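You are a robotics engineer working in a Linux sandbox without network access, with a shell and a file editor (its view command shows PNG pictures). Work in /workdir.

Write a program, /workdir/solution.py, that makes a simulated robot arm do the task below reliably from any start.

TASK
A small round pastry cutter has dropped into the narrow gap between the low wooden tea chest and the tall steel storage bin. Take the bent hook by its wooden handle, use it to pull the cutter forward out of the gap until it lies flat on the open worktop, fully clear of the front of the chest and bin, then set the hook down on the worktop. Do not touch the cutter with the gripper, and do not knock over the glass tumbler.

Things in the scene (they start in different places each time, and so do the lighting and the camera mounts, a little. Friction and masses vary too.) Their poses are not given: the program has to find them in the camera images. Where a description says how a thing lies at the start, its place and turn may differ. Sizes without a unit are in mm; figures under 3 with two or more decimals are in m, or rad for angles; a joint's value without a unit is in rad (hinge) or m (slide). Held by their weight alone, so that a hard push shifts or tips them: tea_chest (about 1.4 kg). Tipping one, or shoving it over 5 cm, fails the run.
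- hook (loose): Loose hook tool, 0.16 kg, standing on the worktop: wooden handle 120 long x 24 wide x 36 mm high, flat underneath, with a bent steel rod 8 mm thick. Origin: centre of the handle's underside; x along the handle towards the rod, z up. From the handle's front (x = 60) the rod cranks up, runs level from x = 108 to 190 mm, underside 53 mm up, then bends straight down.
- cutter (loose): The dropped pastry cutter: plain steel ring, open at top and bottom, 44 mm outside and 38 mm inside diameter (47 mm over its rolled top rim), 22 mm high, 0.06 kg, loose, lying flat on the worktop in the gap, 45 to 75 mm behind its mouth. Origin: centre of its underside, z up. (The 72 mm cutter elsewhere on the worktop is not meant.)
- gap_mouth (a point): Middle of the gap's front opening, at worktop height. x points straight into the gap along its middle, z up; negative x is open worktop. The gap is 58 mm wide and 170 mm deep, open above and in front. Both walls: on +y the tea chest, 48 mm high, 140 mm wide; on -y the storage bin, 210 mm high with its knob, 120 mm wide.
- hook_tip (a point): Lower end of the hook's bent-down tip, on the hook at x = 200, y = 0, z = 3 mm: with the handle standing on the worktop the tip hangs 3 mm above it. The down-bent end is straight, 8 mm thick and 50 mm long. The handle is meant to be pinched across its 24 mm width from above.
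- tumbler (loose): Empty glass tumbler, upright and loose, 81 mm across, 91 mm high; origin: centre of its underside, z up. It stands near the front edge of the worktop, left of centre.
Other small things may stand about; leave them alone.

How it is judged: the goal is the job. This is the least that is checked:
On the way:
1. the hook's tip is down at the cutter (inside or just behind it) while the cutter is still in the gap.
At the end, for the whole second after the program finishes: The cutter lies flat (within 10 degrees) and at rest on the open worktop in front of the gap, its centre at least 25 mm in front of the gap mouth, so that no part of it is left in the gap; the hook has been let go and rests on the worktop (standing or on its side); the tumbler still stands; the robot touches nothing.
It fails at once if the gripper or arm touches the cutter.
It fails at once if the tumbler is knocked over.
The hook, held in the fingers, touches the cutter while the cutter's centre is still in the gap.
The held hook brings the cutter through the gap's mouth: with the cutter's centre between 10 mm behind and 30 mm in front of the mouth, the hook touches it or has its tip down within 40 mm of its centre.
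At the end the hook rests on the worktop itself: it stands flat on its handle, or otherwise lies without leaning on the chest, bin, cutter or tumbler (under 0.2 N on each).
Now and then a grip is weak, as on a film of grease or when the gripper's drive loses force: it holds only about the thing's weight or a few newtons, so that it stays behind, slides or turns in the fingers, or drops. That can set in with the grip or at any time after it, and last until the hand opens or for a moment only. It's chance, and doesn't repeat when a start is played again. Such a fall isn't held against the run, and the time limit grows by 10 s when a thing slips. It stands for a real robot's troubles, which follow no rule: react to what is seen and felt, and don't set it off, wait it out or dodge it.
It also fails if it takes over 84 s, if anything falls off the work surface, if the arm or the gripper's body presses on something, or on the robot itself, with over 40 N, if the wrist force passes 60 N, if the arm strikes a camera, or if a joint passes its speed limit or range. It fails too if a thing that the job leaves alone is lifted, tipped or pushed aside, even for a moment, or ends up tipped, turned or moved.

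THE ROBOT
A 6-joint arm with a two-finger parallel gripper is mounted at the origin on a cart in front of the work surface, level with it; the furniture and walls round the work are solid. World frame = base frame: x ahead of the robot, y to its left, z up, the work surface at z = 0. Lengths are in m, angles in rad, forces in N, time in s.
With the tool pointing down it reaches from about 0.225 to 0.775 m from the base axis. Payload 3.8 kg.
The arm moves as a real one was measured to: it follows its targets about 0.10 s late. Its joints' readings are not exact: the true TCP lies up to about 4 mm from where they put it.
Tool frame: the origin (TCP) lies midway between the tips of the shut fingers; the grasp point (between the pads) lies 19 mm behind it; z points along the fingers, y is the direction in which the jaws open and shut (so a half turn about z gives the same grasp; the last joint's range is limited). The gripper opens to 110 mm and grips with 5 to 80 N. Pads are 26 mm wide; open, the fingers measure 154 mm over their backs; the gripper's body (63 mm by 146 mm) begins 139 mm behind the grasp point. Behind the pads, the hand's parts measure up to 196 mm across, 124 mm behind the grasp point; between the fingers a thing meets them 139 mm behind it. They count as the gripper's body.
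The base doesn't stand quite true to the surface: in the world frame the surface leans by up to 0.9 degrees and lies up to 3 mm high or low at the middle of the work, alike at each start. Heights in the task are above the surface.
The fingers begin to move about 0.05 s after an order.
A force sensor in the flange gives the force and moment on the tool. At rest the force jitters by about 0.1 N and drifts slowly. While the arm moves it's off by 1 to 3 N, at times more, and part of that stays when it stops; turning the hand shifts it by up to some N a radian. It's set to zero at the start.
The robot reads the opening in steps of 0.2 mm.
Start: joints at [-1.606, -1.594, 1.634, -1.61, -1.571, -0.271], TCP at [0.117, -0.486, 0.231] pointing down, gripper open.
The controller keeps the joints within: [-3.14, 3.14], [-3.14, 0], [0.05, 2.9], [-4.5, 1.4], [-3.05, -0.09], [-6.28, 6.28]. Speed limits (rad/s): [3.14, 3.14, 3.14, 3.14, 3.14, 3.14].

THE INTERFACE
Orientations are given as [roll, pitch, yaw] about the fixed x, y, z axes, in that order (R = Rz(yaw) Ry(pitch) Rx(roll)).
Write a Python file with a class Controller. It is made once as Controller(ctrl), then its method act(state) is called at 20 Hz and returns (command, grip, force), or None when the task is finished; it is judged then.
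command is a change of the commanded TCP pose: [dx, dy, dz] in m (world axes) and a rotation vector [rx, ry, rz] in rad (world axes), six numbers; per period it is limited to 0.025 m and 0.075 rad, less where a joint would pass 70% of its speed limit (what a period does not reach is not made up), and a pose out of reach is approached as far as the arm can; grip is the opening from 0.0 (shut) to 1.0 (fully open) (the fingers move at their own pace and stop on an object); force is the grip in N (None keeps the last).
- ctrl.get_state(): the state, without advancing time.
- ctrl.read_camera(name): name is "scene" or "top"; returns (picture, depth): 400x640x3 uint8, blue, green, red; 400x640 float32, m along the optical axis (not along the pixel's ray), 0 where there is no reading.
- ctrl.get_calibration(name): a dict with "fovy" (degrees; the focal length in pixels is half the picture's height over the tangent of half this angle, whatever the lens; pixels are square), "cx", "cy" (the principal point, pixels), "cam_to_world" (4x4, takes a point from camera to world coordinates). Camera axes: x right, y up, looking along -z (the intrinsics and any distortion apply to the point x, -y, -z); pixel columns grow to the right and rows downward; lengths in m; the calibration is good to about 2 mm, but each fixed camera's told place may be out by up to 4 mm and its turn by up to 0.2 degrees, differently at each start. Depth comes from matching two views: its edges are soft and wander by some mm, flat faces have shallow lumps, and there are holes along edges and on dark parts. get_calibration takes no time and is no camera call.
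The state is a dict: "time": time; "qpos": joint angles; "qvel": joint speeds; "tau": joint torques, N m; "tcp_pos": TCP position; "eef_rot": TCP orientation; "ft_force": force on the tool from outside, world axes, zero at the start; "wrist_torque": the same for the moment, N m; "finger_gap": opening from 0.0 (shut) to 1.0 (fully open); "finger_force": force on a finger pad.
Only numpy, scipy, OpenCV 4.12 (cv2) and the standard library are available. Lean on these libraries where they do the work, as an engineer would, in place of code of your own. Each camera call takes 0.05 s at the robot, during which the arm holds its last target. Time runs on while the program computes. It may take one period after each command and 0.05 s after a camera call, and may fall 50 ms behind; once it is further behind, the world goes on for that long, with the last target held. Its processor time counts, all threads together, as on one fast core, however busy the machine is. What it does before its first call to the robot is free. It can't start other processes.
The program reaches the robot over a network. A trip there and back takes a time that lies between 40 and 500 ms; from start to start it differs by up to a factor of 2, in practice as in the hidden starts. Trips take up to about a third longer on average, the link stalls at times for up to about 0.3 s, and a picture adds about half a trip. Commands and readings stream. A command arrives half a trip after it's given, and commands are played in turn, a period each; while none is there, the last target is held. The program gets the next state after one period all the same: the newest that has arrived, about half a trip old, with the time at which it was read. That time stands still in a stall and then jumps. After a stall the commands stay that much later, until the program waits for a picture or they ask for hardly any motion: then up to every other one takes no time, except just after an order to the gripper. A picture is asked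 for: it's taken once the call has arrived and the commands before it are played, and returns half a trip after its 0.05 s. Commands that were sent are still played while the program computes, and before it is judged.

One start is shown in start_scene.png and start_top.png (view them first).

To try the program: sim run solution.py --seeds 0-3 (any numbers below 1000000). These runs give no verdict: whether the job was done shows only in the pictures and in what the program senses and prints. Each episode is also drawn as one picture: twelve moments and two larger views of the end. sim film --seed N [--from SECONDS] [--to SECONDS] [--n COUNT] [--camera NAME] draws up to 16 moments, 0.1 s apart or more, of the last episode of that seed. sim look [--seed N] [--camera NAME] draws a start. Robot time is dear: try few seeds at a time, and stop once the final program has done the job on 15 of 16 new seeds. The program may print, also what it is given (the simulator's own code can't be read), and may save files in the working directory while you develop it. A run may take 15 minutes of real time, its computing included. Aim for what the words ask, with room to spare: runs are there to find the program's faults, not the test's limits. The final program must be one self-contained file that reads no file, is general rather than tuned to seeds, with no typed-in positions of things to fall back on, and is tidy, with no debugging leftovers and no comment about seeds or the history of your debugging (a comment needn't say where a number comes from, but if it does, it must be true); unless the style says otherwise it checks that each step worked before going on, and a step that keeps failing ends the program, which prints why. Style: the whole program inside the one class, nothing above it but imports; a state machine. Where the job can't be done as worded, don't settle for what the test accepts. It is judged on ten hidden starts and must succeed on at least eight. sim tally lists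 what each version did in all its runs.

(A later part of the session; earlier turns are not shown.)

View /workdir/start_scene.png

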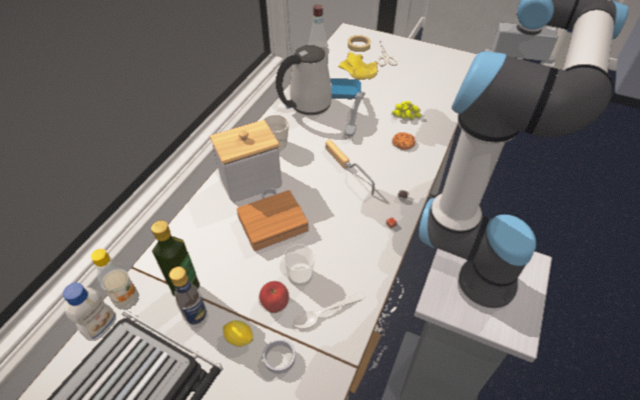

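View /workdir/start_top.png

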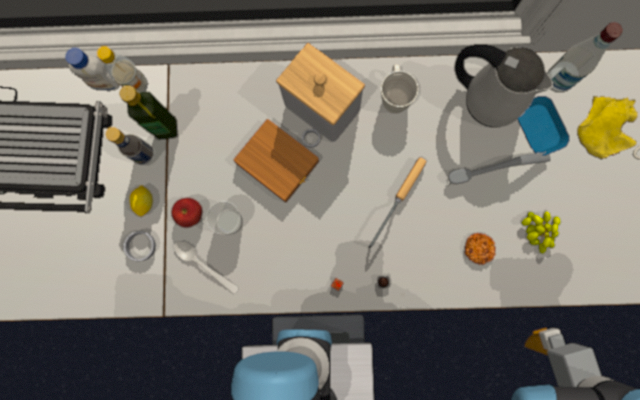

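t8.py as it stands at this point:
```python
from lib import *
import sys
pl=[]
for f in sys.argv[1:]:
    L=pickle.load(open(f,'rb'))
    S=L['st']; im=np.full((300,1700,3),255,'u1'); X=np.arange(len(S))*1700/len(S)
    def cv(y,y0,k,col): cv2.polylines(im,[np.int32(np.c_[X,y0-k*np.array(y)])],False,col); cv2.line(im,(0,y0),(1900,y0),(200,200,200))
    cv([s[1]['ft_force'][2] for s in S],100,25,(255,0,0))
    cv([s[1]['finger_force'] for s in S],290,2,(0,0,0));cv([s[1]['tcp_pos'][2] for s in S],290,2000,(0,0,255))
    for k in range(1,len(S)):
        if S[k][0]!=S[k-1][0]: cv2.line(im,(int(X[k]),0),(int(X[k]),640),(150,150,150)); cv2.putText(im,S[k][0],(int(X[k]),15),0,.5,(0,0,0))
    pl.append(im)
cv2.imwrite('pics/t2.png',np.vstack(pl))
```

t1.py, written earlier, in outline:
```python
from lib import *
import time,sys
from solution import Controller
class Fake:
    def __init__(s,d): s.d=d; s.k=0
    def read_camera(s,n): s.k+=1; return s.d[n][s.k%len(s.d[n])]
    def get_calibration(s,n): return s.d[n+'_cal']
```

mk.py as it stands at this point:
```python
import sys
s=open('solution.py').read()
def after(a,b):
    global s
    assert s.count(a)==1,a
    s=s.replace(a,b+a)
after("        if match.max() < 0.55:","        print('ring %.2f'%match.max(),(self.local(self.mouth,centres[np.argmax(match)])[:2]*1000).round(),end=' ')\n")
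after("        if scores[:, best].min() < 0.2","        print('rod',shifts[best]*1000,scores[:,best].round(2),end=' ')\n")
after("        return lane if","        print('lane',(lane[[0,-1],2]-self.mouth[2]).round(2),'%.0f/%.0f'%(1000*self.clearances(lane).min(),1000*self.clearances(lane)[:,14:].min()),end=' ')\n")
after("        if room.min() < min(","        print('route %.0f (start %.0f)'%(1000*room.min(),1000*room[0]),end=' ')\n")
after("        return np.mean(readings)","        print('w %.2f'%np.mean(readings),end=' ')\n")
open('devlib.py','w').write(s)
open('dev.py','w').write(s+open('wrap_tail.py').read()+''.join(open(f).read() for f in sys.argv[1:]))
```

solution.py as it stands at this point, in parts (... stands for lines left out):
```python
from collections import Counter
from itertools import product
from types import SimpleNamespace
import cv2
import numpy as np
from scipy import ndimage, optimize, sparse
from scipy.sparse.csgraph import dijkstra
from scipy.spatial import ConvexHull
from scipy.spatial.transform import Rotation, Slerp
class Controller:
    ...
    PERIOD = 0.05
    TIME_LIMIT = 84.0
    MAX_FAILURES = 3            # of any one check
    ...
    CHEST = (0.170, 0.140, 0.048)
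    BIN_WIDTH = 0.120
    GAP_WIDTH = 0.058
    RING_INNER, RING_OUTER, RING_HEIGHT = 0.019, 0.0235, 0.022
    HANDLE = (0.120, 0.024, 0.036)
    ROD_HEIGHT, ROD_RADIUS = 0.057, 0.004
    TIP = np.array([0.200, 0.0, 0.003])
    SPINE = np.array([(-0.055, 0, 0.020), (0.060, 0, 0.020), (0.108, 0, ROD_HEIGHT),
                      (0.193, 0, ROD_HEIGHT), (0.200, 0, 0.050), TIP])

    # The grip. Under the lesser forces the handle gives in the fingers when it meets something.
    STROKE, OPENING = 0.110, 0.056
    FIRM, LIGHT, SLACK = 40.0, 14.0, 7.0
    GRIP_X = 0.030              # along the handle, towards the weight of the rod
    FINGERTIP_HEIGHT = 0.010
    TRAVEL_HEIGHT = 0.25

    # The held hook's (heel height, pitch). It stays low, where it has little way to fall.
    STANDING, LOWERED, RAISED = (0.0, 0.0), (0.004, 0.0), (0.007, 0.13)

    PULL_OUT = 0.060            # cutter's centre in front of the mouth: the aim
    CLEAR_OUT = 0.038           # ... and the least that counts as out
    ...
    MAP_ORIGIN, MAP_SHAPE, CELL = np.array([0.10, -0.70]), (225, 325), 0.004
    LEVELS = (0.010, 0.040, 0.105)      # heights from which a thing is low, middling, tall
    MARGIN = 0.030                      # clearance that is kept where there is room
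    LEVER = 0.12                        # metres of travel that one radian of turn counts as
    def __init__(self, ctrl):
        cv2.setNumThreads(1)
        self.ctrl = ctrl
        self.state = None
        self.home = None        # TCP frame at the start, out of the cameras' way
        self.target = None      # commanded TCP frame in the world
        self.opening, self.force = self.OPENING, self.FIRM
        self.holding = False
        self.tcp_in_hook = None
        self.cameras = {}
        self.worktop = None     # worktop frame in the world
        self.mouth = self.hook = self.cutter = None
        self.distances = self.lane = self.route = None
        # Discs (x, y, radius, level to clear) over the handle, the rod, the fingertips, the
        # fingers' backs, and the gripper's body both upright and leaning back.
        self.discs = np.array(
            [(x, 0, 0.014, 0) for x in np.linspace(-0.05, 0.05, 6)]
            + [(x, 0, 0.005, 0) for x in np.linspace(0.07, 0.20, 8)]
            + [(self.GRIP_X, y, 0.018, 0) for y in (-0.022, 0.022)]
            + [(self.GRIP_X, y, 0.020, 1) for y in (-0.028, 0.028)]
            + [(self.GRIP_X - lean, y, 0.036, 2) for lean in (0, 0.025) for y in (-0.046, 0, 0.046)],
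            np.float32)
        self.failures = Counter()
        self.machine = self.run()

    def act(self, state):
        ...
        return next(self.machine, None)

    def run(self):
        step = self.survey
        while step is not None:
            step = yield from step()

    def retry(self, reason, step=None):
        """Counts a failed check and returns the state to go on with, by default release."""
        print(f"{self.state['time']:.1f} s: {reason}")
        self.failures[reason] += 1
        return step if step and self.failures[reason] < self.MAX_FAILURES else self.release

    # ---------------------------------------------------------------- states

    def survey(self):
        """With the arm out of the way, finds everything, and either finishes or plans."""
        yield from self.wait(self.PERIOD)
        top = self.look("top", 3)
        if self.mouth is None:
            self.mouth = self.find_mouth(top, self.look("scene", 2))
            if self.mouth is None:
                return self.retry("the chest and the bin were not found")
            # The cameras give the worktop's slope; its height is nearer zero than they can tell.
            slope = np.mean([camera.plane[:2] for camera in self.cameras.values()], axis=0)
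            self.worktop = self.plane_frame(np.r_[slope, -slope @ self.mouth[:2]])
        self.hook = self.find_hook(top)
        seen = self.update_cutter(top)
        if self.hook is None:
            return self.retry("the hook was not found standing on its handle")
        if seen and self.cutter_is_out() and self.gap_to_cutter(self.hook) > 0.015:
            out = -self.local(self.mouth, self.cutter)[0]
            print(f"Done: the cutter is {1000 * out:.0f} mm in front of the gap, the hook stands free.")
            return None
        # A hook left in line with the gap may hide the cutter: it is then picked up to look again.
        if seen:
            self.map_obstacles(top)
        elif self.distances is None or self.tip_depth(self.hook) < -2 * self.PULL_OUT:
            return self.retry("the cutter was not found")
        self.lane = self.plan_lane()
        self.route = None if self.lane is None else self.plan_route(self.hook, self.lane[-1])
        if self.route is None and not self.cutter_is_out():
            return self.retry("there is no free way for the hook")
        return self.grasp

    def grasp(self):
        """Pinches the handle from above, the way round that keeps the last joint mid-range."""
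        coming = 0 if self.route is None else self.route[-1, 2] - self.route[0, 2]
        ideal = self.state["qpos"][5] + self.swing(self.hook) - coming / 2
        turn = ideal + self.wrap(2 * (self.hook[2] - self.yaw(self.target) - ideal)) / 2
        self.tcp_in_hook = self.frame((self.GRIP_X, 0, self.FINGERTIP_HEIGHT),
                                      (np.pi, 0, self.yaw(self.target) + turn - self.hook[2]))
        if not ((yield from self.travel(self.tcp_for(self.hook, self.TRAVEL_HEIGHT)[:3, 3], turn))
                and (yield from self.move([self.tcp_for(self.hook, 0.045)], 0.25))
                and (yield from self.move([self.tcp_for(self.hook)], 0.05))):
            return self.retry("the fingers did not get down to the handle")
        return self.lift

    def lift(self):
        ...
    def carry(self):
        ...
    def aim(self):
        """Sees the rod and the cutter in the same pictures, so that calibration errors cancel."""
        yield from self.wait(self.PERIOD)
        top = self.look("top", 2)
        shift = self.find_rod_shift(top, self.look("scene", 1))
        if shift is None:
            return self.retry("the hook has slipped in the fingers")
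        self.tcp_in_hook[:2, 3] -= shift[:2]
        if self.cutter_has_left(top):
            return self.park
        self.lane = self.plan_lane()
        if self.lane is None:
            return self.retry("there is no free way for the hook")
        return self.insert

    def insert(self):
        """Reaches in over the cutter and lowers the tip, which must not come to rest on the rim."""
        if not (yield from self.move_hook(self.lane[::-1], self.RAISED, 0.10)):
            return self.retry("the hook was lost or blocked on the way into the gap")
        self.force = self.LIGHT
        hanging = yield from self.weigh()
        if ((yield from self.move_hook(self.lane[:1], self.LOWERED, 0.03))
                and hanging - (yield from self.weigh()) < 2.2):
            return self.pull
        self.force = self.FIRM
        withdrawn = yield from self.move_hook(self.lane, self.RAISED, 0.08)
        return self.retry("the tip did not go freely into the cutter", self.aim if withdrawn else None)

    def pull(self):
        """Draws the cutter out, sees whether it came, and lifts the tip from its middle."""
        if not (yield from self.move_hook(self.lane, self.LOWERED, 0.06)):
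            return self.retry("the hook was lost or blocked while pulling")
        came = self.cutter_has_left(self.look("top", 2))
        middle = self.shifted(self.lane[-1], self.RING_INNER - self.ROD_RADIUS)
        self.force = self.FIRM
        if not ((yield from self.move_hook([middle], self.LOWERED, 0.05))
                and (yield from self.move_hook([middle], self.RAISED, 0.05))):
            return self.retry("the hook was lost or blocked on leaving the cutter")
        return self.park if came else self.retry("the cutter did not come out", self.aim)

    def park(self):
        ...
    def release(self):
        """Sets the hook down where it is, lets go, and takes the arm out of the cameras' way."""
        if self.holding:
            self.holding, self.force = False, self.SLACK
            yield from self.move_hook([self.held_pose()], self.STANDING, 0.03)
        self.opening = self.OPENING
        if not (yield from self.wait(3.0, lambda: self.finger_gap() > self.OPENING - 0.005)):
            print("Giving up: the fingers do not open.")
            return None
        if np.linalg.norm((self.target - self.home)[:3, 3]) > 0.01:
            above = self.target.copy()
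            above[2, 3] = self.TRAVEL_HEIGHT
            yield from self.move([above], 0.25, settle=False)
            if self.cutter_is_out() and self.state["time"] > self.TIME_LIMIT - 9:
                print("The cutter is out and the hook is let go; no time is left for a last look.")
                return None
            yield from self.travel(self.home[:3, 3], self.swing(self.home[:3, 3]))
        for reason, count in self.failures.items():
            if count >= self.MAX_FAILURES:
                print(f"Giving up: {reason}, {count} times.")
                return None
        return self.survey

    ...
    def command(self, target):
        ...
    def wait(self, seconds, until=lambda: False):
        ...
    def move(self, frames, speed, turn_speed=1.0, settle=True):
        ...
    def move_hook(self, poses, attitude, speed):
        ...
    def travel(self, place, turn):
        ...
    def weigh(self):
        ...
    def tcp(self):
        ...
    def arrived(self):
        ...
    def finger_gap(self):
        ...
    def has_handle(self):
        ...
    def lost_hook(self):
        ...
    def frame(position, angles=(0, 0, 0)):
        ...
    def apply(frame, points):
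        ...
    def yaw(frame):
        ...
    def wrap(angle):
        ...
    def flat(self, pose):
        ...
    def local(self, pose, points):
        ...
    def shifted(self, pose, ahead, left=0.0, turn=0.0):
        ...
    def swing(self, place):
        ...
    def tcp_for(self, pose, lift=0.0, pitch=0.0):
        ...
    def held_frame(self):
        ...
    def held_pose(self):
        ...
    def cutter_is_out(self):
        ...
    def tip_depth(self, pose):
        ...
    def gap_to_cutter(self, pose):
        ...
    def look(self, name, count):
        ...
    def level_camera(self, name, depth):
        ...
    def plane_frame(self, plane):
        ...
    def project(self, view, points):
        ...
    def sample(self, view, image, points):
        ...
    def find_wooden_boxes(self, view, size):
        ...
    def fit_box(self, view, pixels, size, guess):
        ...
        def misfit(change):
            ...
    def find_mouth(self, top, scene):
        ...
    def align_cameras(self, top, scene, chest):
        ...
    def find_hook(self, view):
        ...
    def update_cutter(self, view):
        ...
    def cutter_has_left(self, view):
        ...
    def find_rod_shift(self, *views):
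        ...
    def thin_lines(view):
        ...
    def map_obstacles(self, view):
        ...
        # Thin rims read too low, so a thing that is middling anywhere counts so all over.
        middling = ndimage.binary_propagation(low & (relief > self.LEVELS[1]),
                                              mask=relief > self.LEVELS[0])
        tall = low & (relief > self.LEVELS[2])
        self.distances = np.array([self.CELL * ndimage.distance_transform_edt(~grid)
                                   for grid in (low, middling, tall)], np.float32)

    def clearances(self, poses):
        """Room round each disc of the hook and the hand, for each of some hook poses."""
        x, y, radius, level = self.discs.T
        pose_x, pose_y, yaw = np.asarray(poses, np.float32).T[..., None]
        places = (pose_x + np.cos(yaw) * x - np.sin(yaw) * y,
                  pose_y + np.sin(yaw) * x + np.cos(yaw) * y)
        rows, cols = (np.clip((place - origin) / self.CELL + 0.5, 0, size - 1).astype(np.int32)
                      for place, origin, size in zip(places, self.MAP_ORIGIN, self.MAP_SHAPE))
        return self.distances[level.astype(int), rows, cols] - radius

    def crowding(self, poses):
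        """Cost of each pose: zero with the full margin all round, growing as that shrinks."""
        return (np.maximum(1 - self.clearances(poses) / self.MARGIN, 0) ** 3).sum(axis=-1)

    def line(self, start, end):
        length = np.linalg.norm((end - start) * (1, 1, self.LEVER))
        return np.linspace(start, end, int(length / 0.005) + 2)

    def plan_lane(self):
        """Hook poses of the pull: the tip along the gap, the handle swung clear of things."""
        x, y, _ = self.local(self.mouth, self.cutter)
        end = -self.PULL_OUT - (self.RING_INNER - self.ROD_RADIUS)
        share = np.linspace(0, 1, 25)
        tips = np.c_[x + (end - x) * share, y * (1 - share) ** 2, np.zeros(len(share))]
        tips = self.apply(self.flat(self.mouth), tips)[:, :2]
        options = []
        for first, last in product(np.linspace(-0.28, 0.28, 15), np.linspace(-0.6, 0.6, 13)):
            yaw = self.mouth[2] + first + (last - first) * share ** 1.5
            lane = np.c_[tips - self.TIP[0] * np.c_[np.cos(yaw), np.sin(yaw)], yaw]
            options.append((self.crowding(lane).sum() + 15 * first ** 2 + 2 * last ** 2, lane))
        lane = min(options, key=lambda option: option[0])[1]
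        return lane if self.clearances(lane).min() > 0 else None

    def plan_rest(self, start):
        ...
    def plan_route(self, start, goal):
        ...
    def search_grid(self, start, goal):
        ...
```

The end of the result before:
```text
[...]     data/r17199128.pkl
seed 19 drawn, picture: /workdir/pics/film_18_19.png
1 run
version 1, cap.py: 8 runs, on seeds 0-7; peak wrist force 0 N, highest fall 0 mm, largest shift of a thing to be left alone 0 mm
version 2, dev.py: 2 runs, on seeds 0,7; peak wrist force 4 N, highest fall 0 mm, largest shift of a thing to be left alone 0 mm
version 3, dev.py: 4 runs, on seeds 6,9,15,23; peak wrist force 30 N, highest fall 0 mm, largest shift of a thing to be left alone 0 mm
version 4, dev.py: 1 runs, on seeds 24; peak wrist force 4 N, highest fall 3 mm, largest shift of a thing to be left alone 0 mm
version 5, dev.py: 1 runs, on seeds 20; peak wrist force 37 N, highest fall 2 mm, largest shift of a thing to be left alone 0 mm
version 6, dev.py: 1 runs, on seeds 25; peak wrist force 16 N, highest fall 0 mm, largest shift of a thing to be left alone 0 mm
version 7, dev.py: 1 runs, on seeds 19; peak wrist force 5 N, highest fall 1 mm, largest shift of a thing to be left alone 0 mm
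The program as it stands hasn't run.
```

```bash
cd /workdir; python3 t8.py data/r17104232.pkl data/r17014306.pkl; cat > t9.py <<'E'
from t1 import *
from devlib import Controller
L=pickle.load(open('data/r17104232.pkl','rb')); print([c.plane for c in L['cameras'].values()], L['mouth'])
for n in L['cal']: print(n,L['cameras'][n].frame[:3,3]-(np.linalg.inv(Controller(None).plane_frame(L['cameras'][n].plane))@L['cal'][n]['cam_to_world'])[:3,3])
A=[p for p in L['pics'] if p[0]=='aim']; rows=[]
for k in range(3):
    P=A[3*k:3*k+3]
    c=Controller(Fake({'top':[p[2] for p in P[:2]],'scene':[P[2][2]]})); c.cameras=L['cameras']; c.mouth=L['mouth']; c.worktop=L['worktop']; c.state=P[0][3]; c.target=c.tcp(); c.tcp_in_hook=P[0][4]
    V=[c.look('top',2),c.look('scene',1)]; c.update_cutter(V[0]); c.find_rod_shift(*V); print()
    r=[]
    for v in V:
        o=c.project(v,np.r_[c.mouth[:2],0]).astype(int)-(30,40)
        for im in(v.colour.astype('u1'),cv2.applyColorMap(np.uint8(np.clip(np.nan_to_num(v.height)/.08+.1,0,1)*255),20)):
            a=cv2.resize(im[o[1]:o[1]+100,o[0]:o[0]+110],None,fx=4,fy=4,interpolation=2)
            for q in np.vstack([c.apply(c.held_frame(),c.SPINE),[c.cutter+.021*np.r_[np.cos(t),np.sin(t),.2] for t in range(7)]]): cv2.circle(a,tuple(map(int,(c.project(v,q)-o+.5)*4)),2,(0,0,255),-1)
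            r.append(a)
    rows.append(np.hstack(r))
L=pickle.load(open('data/r17014306.pkl','rb'))
c=Controller(Fake({'top':[p[2] for p in L['pics'][:3]],'scene':[p[2] for p in L['pics'][3:5]],'top_cal':L['cal']['top'],'scene_cal':L['cal']['scene']})); st=L['st'][0][1]; c.act(st);c.act(st); print((c.clearances([c.hook])*1000).round())
im=cv2.cvtColor(cv2.resize(np.uint8(255-(c.distances==0).sum(0)*70),None,fx=4,fy=4,interpolation=0),8)
for x,y,r,l in c.discs: q=((c.apply(c.flat(c.hook),(x,y,0))[:2]-c.MAP_ORIGIN)*1000+2)[::-1]; cv2.circle(im,tuple(map(int,q)),int(r*1000),(0,0,255))
rows.append(np.pad(im[::-1,::-1][200:800],((0,0),(0,460),(0,0))))
cv2.imwrite('pics/t1.png',np.vstack(rows))
E
python3 t9.py; sim film --seed 25 --from 18 --to 21 --n 4 --camera top
```

View /workdir/pics/t1.png

View /workdir/pics/t2.png

```text
[array([-0.0091,  0.0053,  0.0064]), array([-0.0093,  0.0074, -0.0025])] [0.6011 0.034  0.8033]
top [ 0.0009 -0.0031  0.    ]
scene [-0.0009  0.0031  0.    ]
ring 0.63 [44. -2.] rod [0. 0. 0.] [0.69 0.61] 
ring 0.75 [44. -2.] rod [0. 0. 3.] [0.62 0.73] 
ring 0.73 [44. -2.] rod [0. 0. 3.] [0.52 0.63] 
ring 0.78 [54. -4.] lane [-0.04  0.  ] 15/80 route 3 (start 3) [[ 86.  68.  56.  43.  37.  33.  42.  51.  60.  72.  90. 105. 108.  91.  11.  56.   3.  56. 150. 190. 231. 164. 202. 242.]]
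picture: /workdir/pics/part_1_25.png
```

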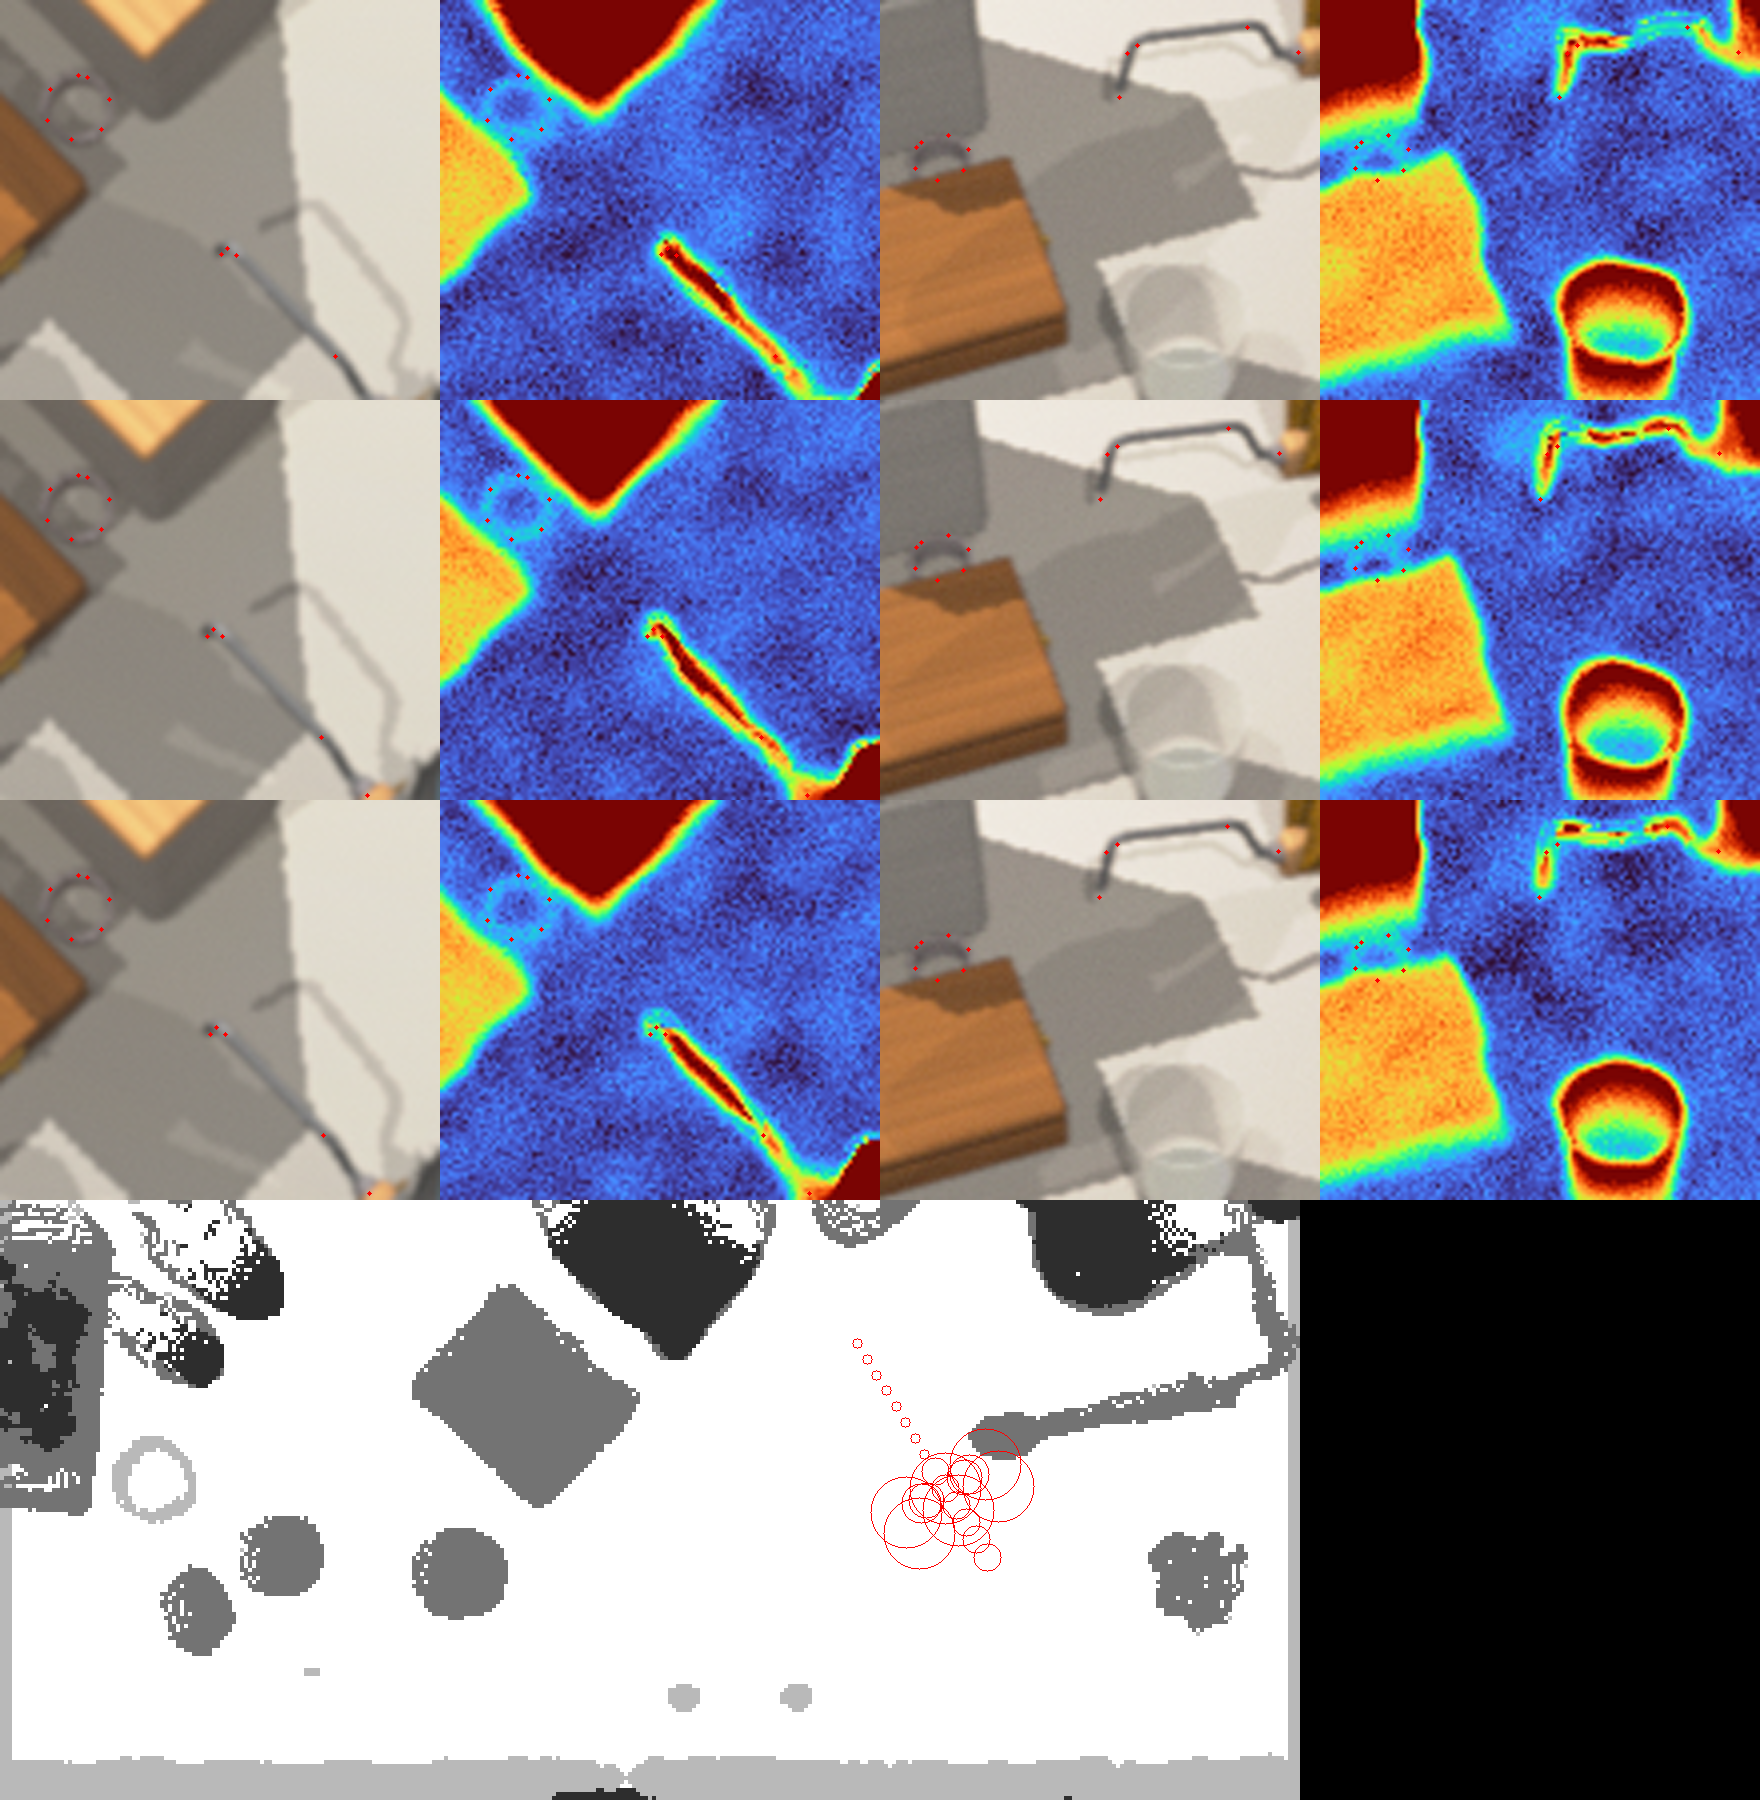

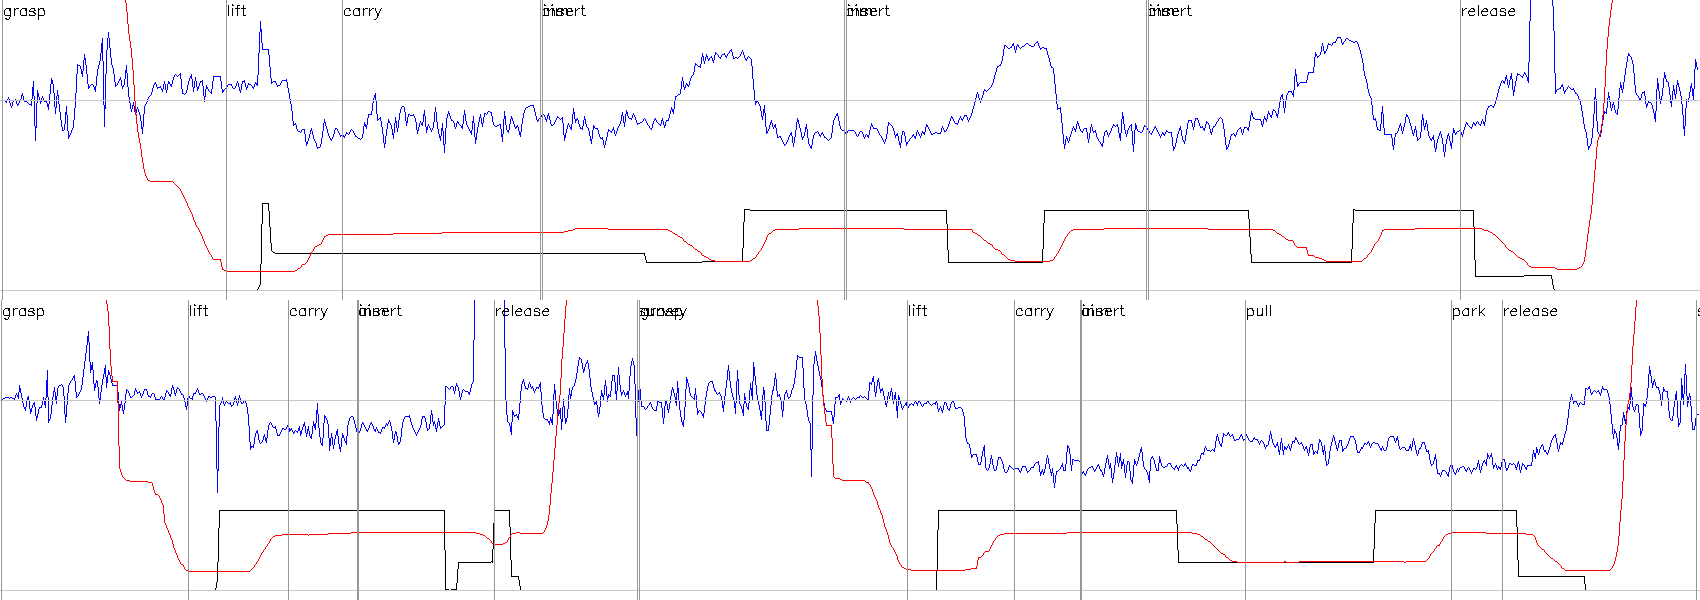

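```bash
cd /workdir; cat > t10.py <<'E'
from t1 import *
import glob
pl=[]
for f in ['data/r17104232.pkl','data/r16036624.pkl','data/r17199128.pkl','data/r16028233.pkl']:
    L=pickle.load(open(f,'rb')); S=L['st']; c=Controller(None); G=[p[4] for p in L['pics'] if p[4] is not None][0]
    M=np.array([(c.frame(s[1]['tcp_pos'],s[1]['eef_rot'])@np.linalg.inv(G))[:3,:3].T@s[1]['wrist_torque'] for s in S])
    im=np.full((400,1700,3),255,'u1'); X=np.arange(len(S))*1700/len(S)
    def cv(y,y0,k,col): cv2.polylines(im,[np.int32(np.c_[X,y0-k*np.array(y)])],False,col)
    k0=[s[0] for s in S].index('lift')
    for y in range(0,400,25): cv2.line(im,(0,y),(1900,y),(230,230,230) if y!=250 else (100,100,100))
    cv(M[:,1]-M[k0:k0+5,1].mean(),250,250,(0,128,0)); cv([s[1]['ft_force'][2] for s in S],60,15,(255,0,0));cv([s[1]['tcp_pos'][2] for s in S],390,2000,(0,0,255))
    for k in range(1,len(S)):
        if S[k][0]!=S[k-1][0]: cv2.line(im,(int(X[k]),0),(int(X[k]),640),(150,150,150)); cv2.putText(im,S[k][0],(int(X[k]),15),0,.5,(0,0,0))
    pl.append(im); print([(round(s[1]['finger_gap']*110,1),round(s[1]['finger_force'])) for s in S[k0+12:k0+32]])
cv2.imwrite('pics/t2.png',np.vstack(pl))
E
python3 t10.py
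```

View /workdir/pics/t2.png

```text
[(56.0, 0), (51.3, 0), (41.8, 0), (23.8, 3), (22.0, 43), (22.0, 43), (22.0, 43), (22.0, 43), (22.6, 20), (22.8, 19), (22.8, 18), (22.8, 18), (22.8, 18), (22.8, 18), (22.8, 18), (22.8, 18), (22.8, 18), (22.8, 18), (22.8, 18), (22.8, 18)]
[(55.4, 0), (36.2, 0), (27.1, 2), (21.8, 40), (21.8, 40), (21.8, 40), (21.8, 40), (21.8, 40), (21.8, 40), (21.8, 40), (21.8, 40), (21.8, 40), (21.8, 40), (21.8, 40), (21.8, 40), (21.8, 40), (21.8, 40), (21.8, 40), (21.8, 40), (21.8, 40)]
[(41.8, 0), (33.1, 0), (21.8, 40), (21.8, 40), (21.8, 40), (21.8, 40), (21.8, 40), (21.8, 40), (21.8, 40), (21.8, 40), (21.8, 40), (21.8, 40), (21.8, 40), (21.8, 40), (21.8, 40), (21.8, 40), (21.8, 40), (21.8, 40), (21.8, 40), (21.8, 40)]
[(39.0, 0), (23.8, 2), (21.8, 40), (21.8, 40), (21.8, 40), (21.8, 40), (21.8, 40), (21.8, 40), (21.8, 40), (21.8, 40), (21.8, 40), (21.8, 40), (21.8, 40), (21.8, 40), (21.8, 40), (21.8, 40), (21.8, 40), (21.8, 40), (21.8, 40), (21.8, 40)]
```

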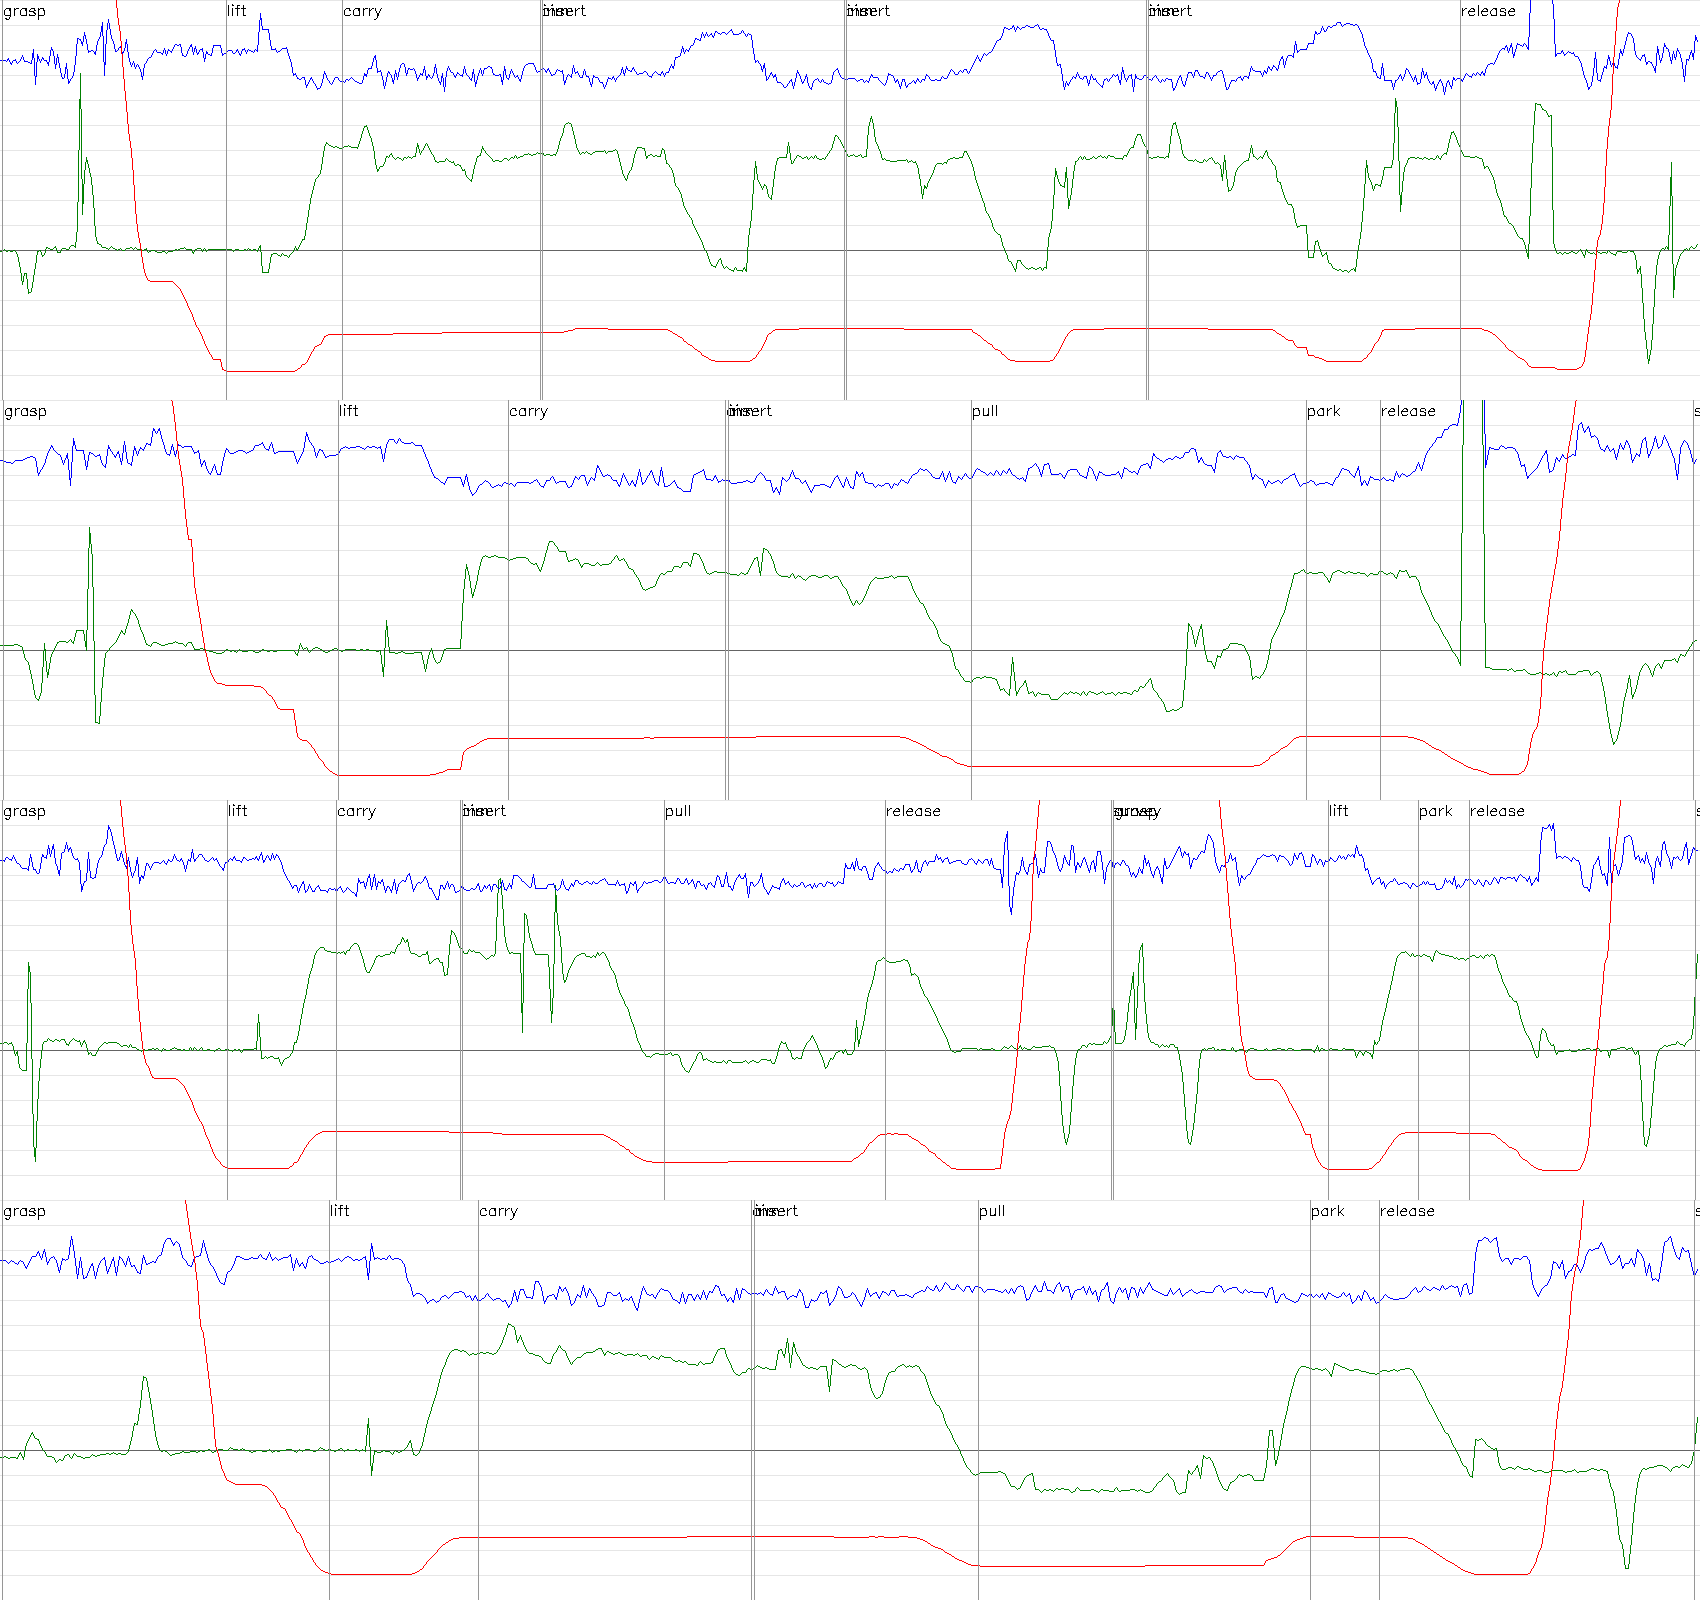

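```bash
cd /workdir; python3 - <<'E'
s=open('solution.py').read()
def rep(a,b):
    global s
    assert s.count(a)==1,a
    s=s.replace(a,b)
def between(a,b,new):
    global s
    i=s.index(a); j=s.index(b,i); s=s[:i]+new+s[j:]
between("    def retry(","    # ---------------------------------------------------------------- states",'''    def retry(self, reason):
        """Reports and counts a failed check; returns the state to go on with."""
        print(f"{self.state['time']:.1f} s: {reason}")
        self.failures[reason] += 1
        return self.release

''')
rep("    STROKE, OPENING = 0.110, 0.056\n","    STROKE, OPEN, AJAR = 0.110, 0.054, 0.038\n")
s=s.replace("self.OPENING","self.OPEN")
rep("40.0, 14.0, 7.0","40.0, 11.0, 7.0")
rep("    GRIP_X = 0.030              # along the handle, towards the weight of the rod\n","    BALANCE_X = 0.020           # about where the hook balances, along its handle\n")
between("        # Discs (x, y, radius","        self.failures = Counter()","")
rep("        self.tcp_in_hook = None\n","        self.grip_x = self.tcp_in_hook = None\n")
rep("self.distances = self.lane = self.route = None","self.distances = self.discs = self.lane = self.route = None")
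rep("self.frame((self.GRIP_X, 0,","self.frame((self.grip_x, 0,")
rep('''        self.lane = self.plan_lane()
        self.route =''','''        self.grip_x = self.plan_grip()
        self.discs = self.cover(self.grip_x, self.HANDLE[1])
        self.lane = self.plan_lane()
        self.route =''')
rep('''        if not ((yield from self.travel(''','''        self.opening = self.OPEN
        if not ((yield from self.travel(''')
between("    def insert(","    def pull(",'''    def insert(self):
        """Reaches in over the cutter and lowers the tip. The hook must hang free throughout."""
        outside = yield from self.weigh()
        if not (yield from self.move_hook(self.lane[::-1], self.RAISED, 0.10)):
            return self.retry("the hook was lost or blocked on the way into the gap")
        self.force = self.LIGHT
        inside = yield from self.weigh()
        if (outside - inside < 1.1 and (yield from self.move_hook(self.lane[:1], self.LOWERED, 0.03))
                and inside - (yield from self.weigh()) < 2.2):
            return self.pull
        yield from self.move_hook(self.lane, self.RAISED, 0.08)
        return self.retry("the hook came to rest on something instead of entering the cutter")

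''')
rep('self.retry("the cutter did not come out", self.aim)','self.retry("the cutter did not come out")')
rep('''        self.opening = self.OPEN
        if not (yield from self.wait(3.0, lambda: self.finger_gap() > self.OPEN - 0.005)):''','''        self.opening = self.AJAR
        if not (yield from self.wait(3.0, lambda: self.finger_gap() > self.AJAR - 0.003)):''')
between("    def clearances(","        pose_x, pose_y",'''    def cover(self, grip_x, opening):
        """Discs (x, y, radius, level to clear) that cover the hook and the hand on it."""
        handle = [(x, 0, 0.014, 0) for x in np.linspace(-0.05, 0.05, 6)]
        rod = [(x, 0, 0.005, 0) for x in np.linspace(0.07, 0.20, 8)]
        pads = [(grip_x, side * (opening / 2 + 0.010), 0.018, 0) for side in (-1, 1)]
        fingers = [(grip_x, side * (opening / 2 + 0.018), 0.020, 1) for side in (-1, 1)]
        body = [(grip_x - lean, y, 0.036, 2) for lean in (0, 0.025) for y in (-0.046, 0, 0.046)]
        return np.array(handle + rod + pads + fingers + body, np.float32)

    def clearances(self, poses, discs=None):
        """Room round each disc (by default of the held hook), for each of some hook poses."""
        x, y, radius, level = (self.discs if discs is None else discs).T
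''')
rep("def crowding(self, poses):","def crowding(self, poses, discs=None):")
rep("1 - self.clearances(poses) /","1 - self.clearances(poses, discs) /")
rep('''    def plan_lane(''','''    def plan_grip(self):
        """Where along the handle to grip: at its balance, unless the open hand needs room."""
        def cost(x):
            return self.crowding([self.hook], self.cover(x, self.OPEN))[0] + 5 * abs(x - self.BALANCE_X)

        return min(np.linspace(-0.01, 0.04, 11), key=cost)

    def plan_lane(''')
open('solution.py','w').write(s)
E
t(){ echo "TAG,AT,DUR,BLIND=$1" > x_p.py; python3 mk.py x_drop.py x_p.py; sim run dev.py --seeds $2; }
t "'pull',25,8,False" 25; t "'insert',27,999,True" 29;  t "'lift',8,0,False" 20,31; sim tally | tail -4
```

```text
seed 25: stopped at 8.89 s: the program stopped with an error, or used up its computing time (8.89 s, 0.33 s of it while the program computed)
  peaks (forces smoothed over 0.04 s; joint_speed as a share of its limit): {'wrist_N': 3.06, 'joint_speed': 0.45}
  printed:
    Traceback (most recent call last):
      File "/workdir/dev.py", line 701, in act
        r=Base.act(s,st); s.log['st'].append((s.tag,dict(st),s.target))
      File "/workdir/dev.py", line 81, in act
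        return next(self.machine, None)
      File "/workdir/dev.py", line 695, in run
        step=yield from step()
             ^^^^^^^^^^^^^^^^^
      File "/workdir/dev.py", line 150, in lift
        if not ((yield from self.move_hook([self.hook], self.RAISED, 0.05))
                 ^^^^^^^^^^^^^^^^^^^^^^^^^^^^^^^^^^^^^^^^^^^^^^^^^^^^^^^^^
      File "/workdir/dev.py", line 277, in move_hook
        return (yield from self.move(frames, speed, speed / (self.TIP[0] - self.GRIP_X)))
                                                                           ^^^^^^^^^^^
    AttributeError: 'Controller' object has no attribute 'GRIP_X'. Did you mean: 'grip_x'?
    [0.0 survey] ring 0.77 [44. -4.] lane [0. 0.] 15/93 route 37 (start 74) [0.0 grasp] [7.6 lift] w -0.61 
seed 25 drawn, picture: /workdir/pics/film_19_25.png
1 run
seed 29: stopped at 8.57 s: the program stopped with an error, or used up its computing time (8.57 s, 0.52 s of it while the program computed)
  peaks (forces smoothed over 0.04 s; joint_speed as a share of its limit): {'wrist_N': 2.0, 'joint_speed': 0.19}
  printed:
    Traceback (most recent call last):
      File "/workdir/dev.py", line 701, in act
        r=Base.act(s,st); s.log['st'].append((s.tag,dict(st),s.target))
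      File "/workdir/dev.py", line 81, in act
        return next(self.machine, None)
      File "/workdir/dev.py", line 695, in run
        step=yield from step()
             ^^^^^^^^^^^^^^^^^
      File "/workdir/dev.py", line 150, in lift
        if not ((yield from self.move_hook([self.hook], self.RAISED, 0.05))
                 ^^^^^^^^^^^^^^^^^^^^^^^^^^^^^^^^^^^^^^^^^^^^^^^^^^^^^^^^^
      File "/workdir/dev.py", line 277, in move_hook
        return (yield from self.move(frames, speed, speed / (self.TIP[0] - self.GRIP_X)))
                                                                           ^^^^^^^^^^^
    AttributeError: 'Controller' object has no attribute 'GRIP_X'. Did you mean: 'grip_x'?
    [0.0 survey] ring 0.78 [48. -2.] lane [0.08 0.  ] 15/20 route 27 (start 60) [0.0 grasp] [7.5 lift] w -0.53 
seed 29 drawn, picture: /workdir/pics/film_20_29.png
1 run
seed 20: stopped at 9.65 s: the program stopped with an error, or used up its computing time (9.65 s, 0.39 s of it while the program computed)
  peaks (forces smoothed over 0.04 s; joint_speed as a share of its limit): {'wrist_N': 2.14, 'joint_speed': 0.52}
  printed:
    Traceback (most recent call last):
      File "/workdir/dev.py", line 701, in act
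        r=Base.act(s,st); s.log['st'].append((s.tag,dict(st),s.target))
      File "/workdir/dev.py", line 81, in act
        return next(self.machine, None)
      File "/workdir/dev.py", line 695, in run
        step=yield from step()
             ^^^^^^^^^^^^^^^^^
      File "/workdir/dev.py", line 150, in lift
        if not ((yield from self.move_hook([self.hook], self.RAISED, 0.05))
                 ^^^^^^^^^^^^^^^^^^^^^^^^^^^^^^^^^^^^^^^^^^^^^^^^^^^^^^^^^
      File "/workdir/dev.py", line 277, in move_hook
        return (yield from self.move(frames, speed, speed / (self.TIP[0] - self.GRIP_X)))
                                                                           ^^^^^^^^^^^
    AttributeError: 'Controller' object has no attribute 'GRIP_X'. Did you mean: 'grip_x'?
    [0.0 survey] ring 0.78 [54. -4.] lane [-0.04  0.  ] 15/89 route 28 (start 28) [0.0 grasp] [8.4 lift] w -0.11 <<DROP>> 
seed 31: stopped at 9.50 s: the program stopped with an error, or used up its computing time (9.5 s, 0.45 s of it while the program computed)
  peaks (forces smoothed over 0.04 s; joint_speed as a share of its limit): {'wrist_N': 3.33, 'joint_speed': 0.3}
  printed:
    Traceback (most recent call last):
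      File "/workdir/dev.py", line 701, in act
        r=Base.act(s,st); s.log['st'].append((s.tag,dict(st),s.target))
      File "/workdir/dev.py", line 81, in act
        return next(self.machine, None)
      File "/workdir/dev.py", line 695, in run
        step=yield from step()
             ^^^^^^^^^^^^^^^^^
      File "/workdir/dev.py", line 150, in lift
        if not ((yield from self.move_hook([self.hook], self.RAISED, 0.05))
                 ^^^^^^^^^^^^^^^^^^^^^^^^^^^^^^^^^^^^^^^^^^^^^^^^^^^^^^^^^
      File "/workdir/dev.py", line 277, in move_hook
        return (yield from self.move(frames, speed, speed / (self.TIP[0] - self.GRIP_X)))
                                                                           ^^^^^^^^^^^
    AttributeError: 'Controller' object has no attribute 'GRIP_X'. Did you mean: 'grip_x'?
    [0.0 survey] ring 0.79 [66. -6.] lane [-0.04  0.2 ] 9/18 route 18 (start 57) [0.0 grasp] [8.2 lift] w 0.01 <<DROP>> 
seed 20 drawn, picture: /workdir/pics/film_22_20.png
seed 31 drawn, picture: /workdir/pics/film_22_31.png
2 run
version 8, dev.py: 1 runs, on seeds 25; peak wrist force 3 N, highest fall 0 mm, largest shift of a thing to be left alone 0 mm
version 9, dev.py: 1 runs, on seeds 29; peak wrist force 2 N, highest fall 0 mm, largest shift of a thing to be left alone 0 mm
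version 10, dev.py: 2 runs, on seeds 20,31; peak wrist force 3 N, highest fall 0 mm, largest shift of a thing to be left alone 0 mm
The program as it stands hasn't run.
```

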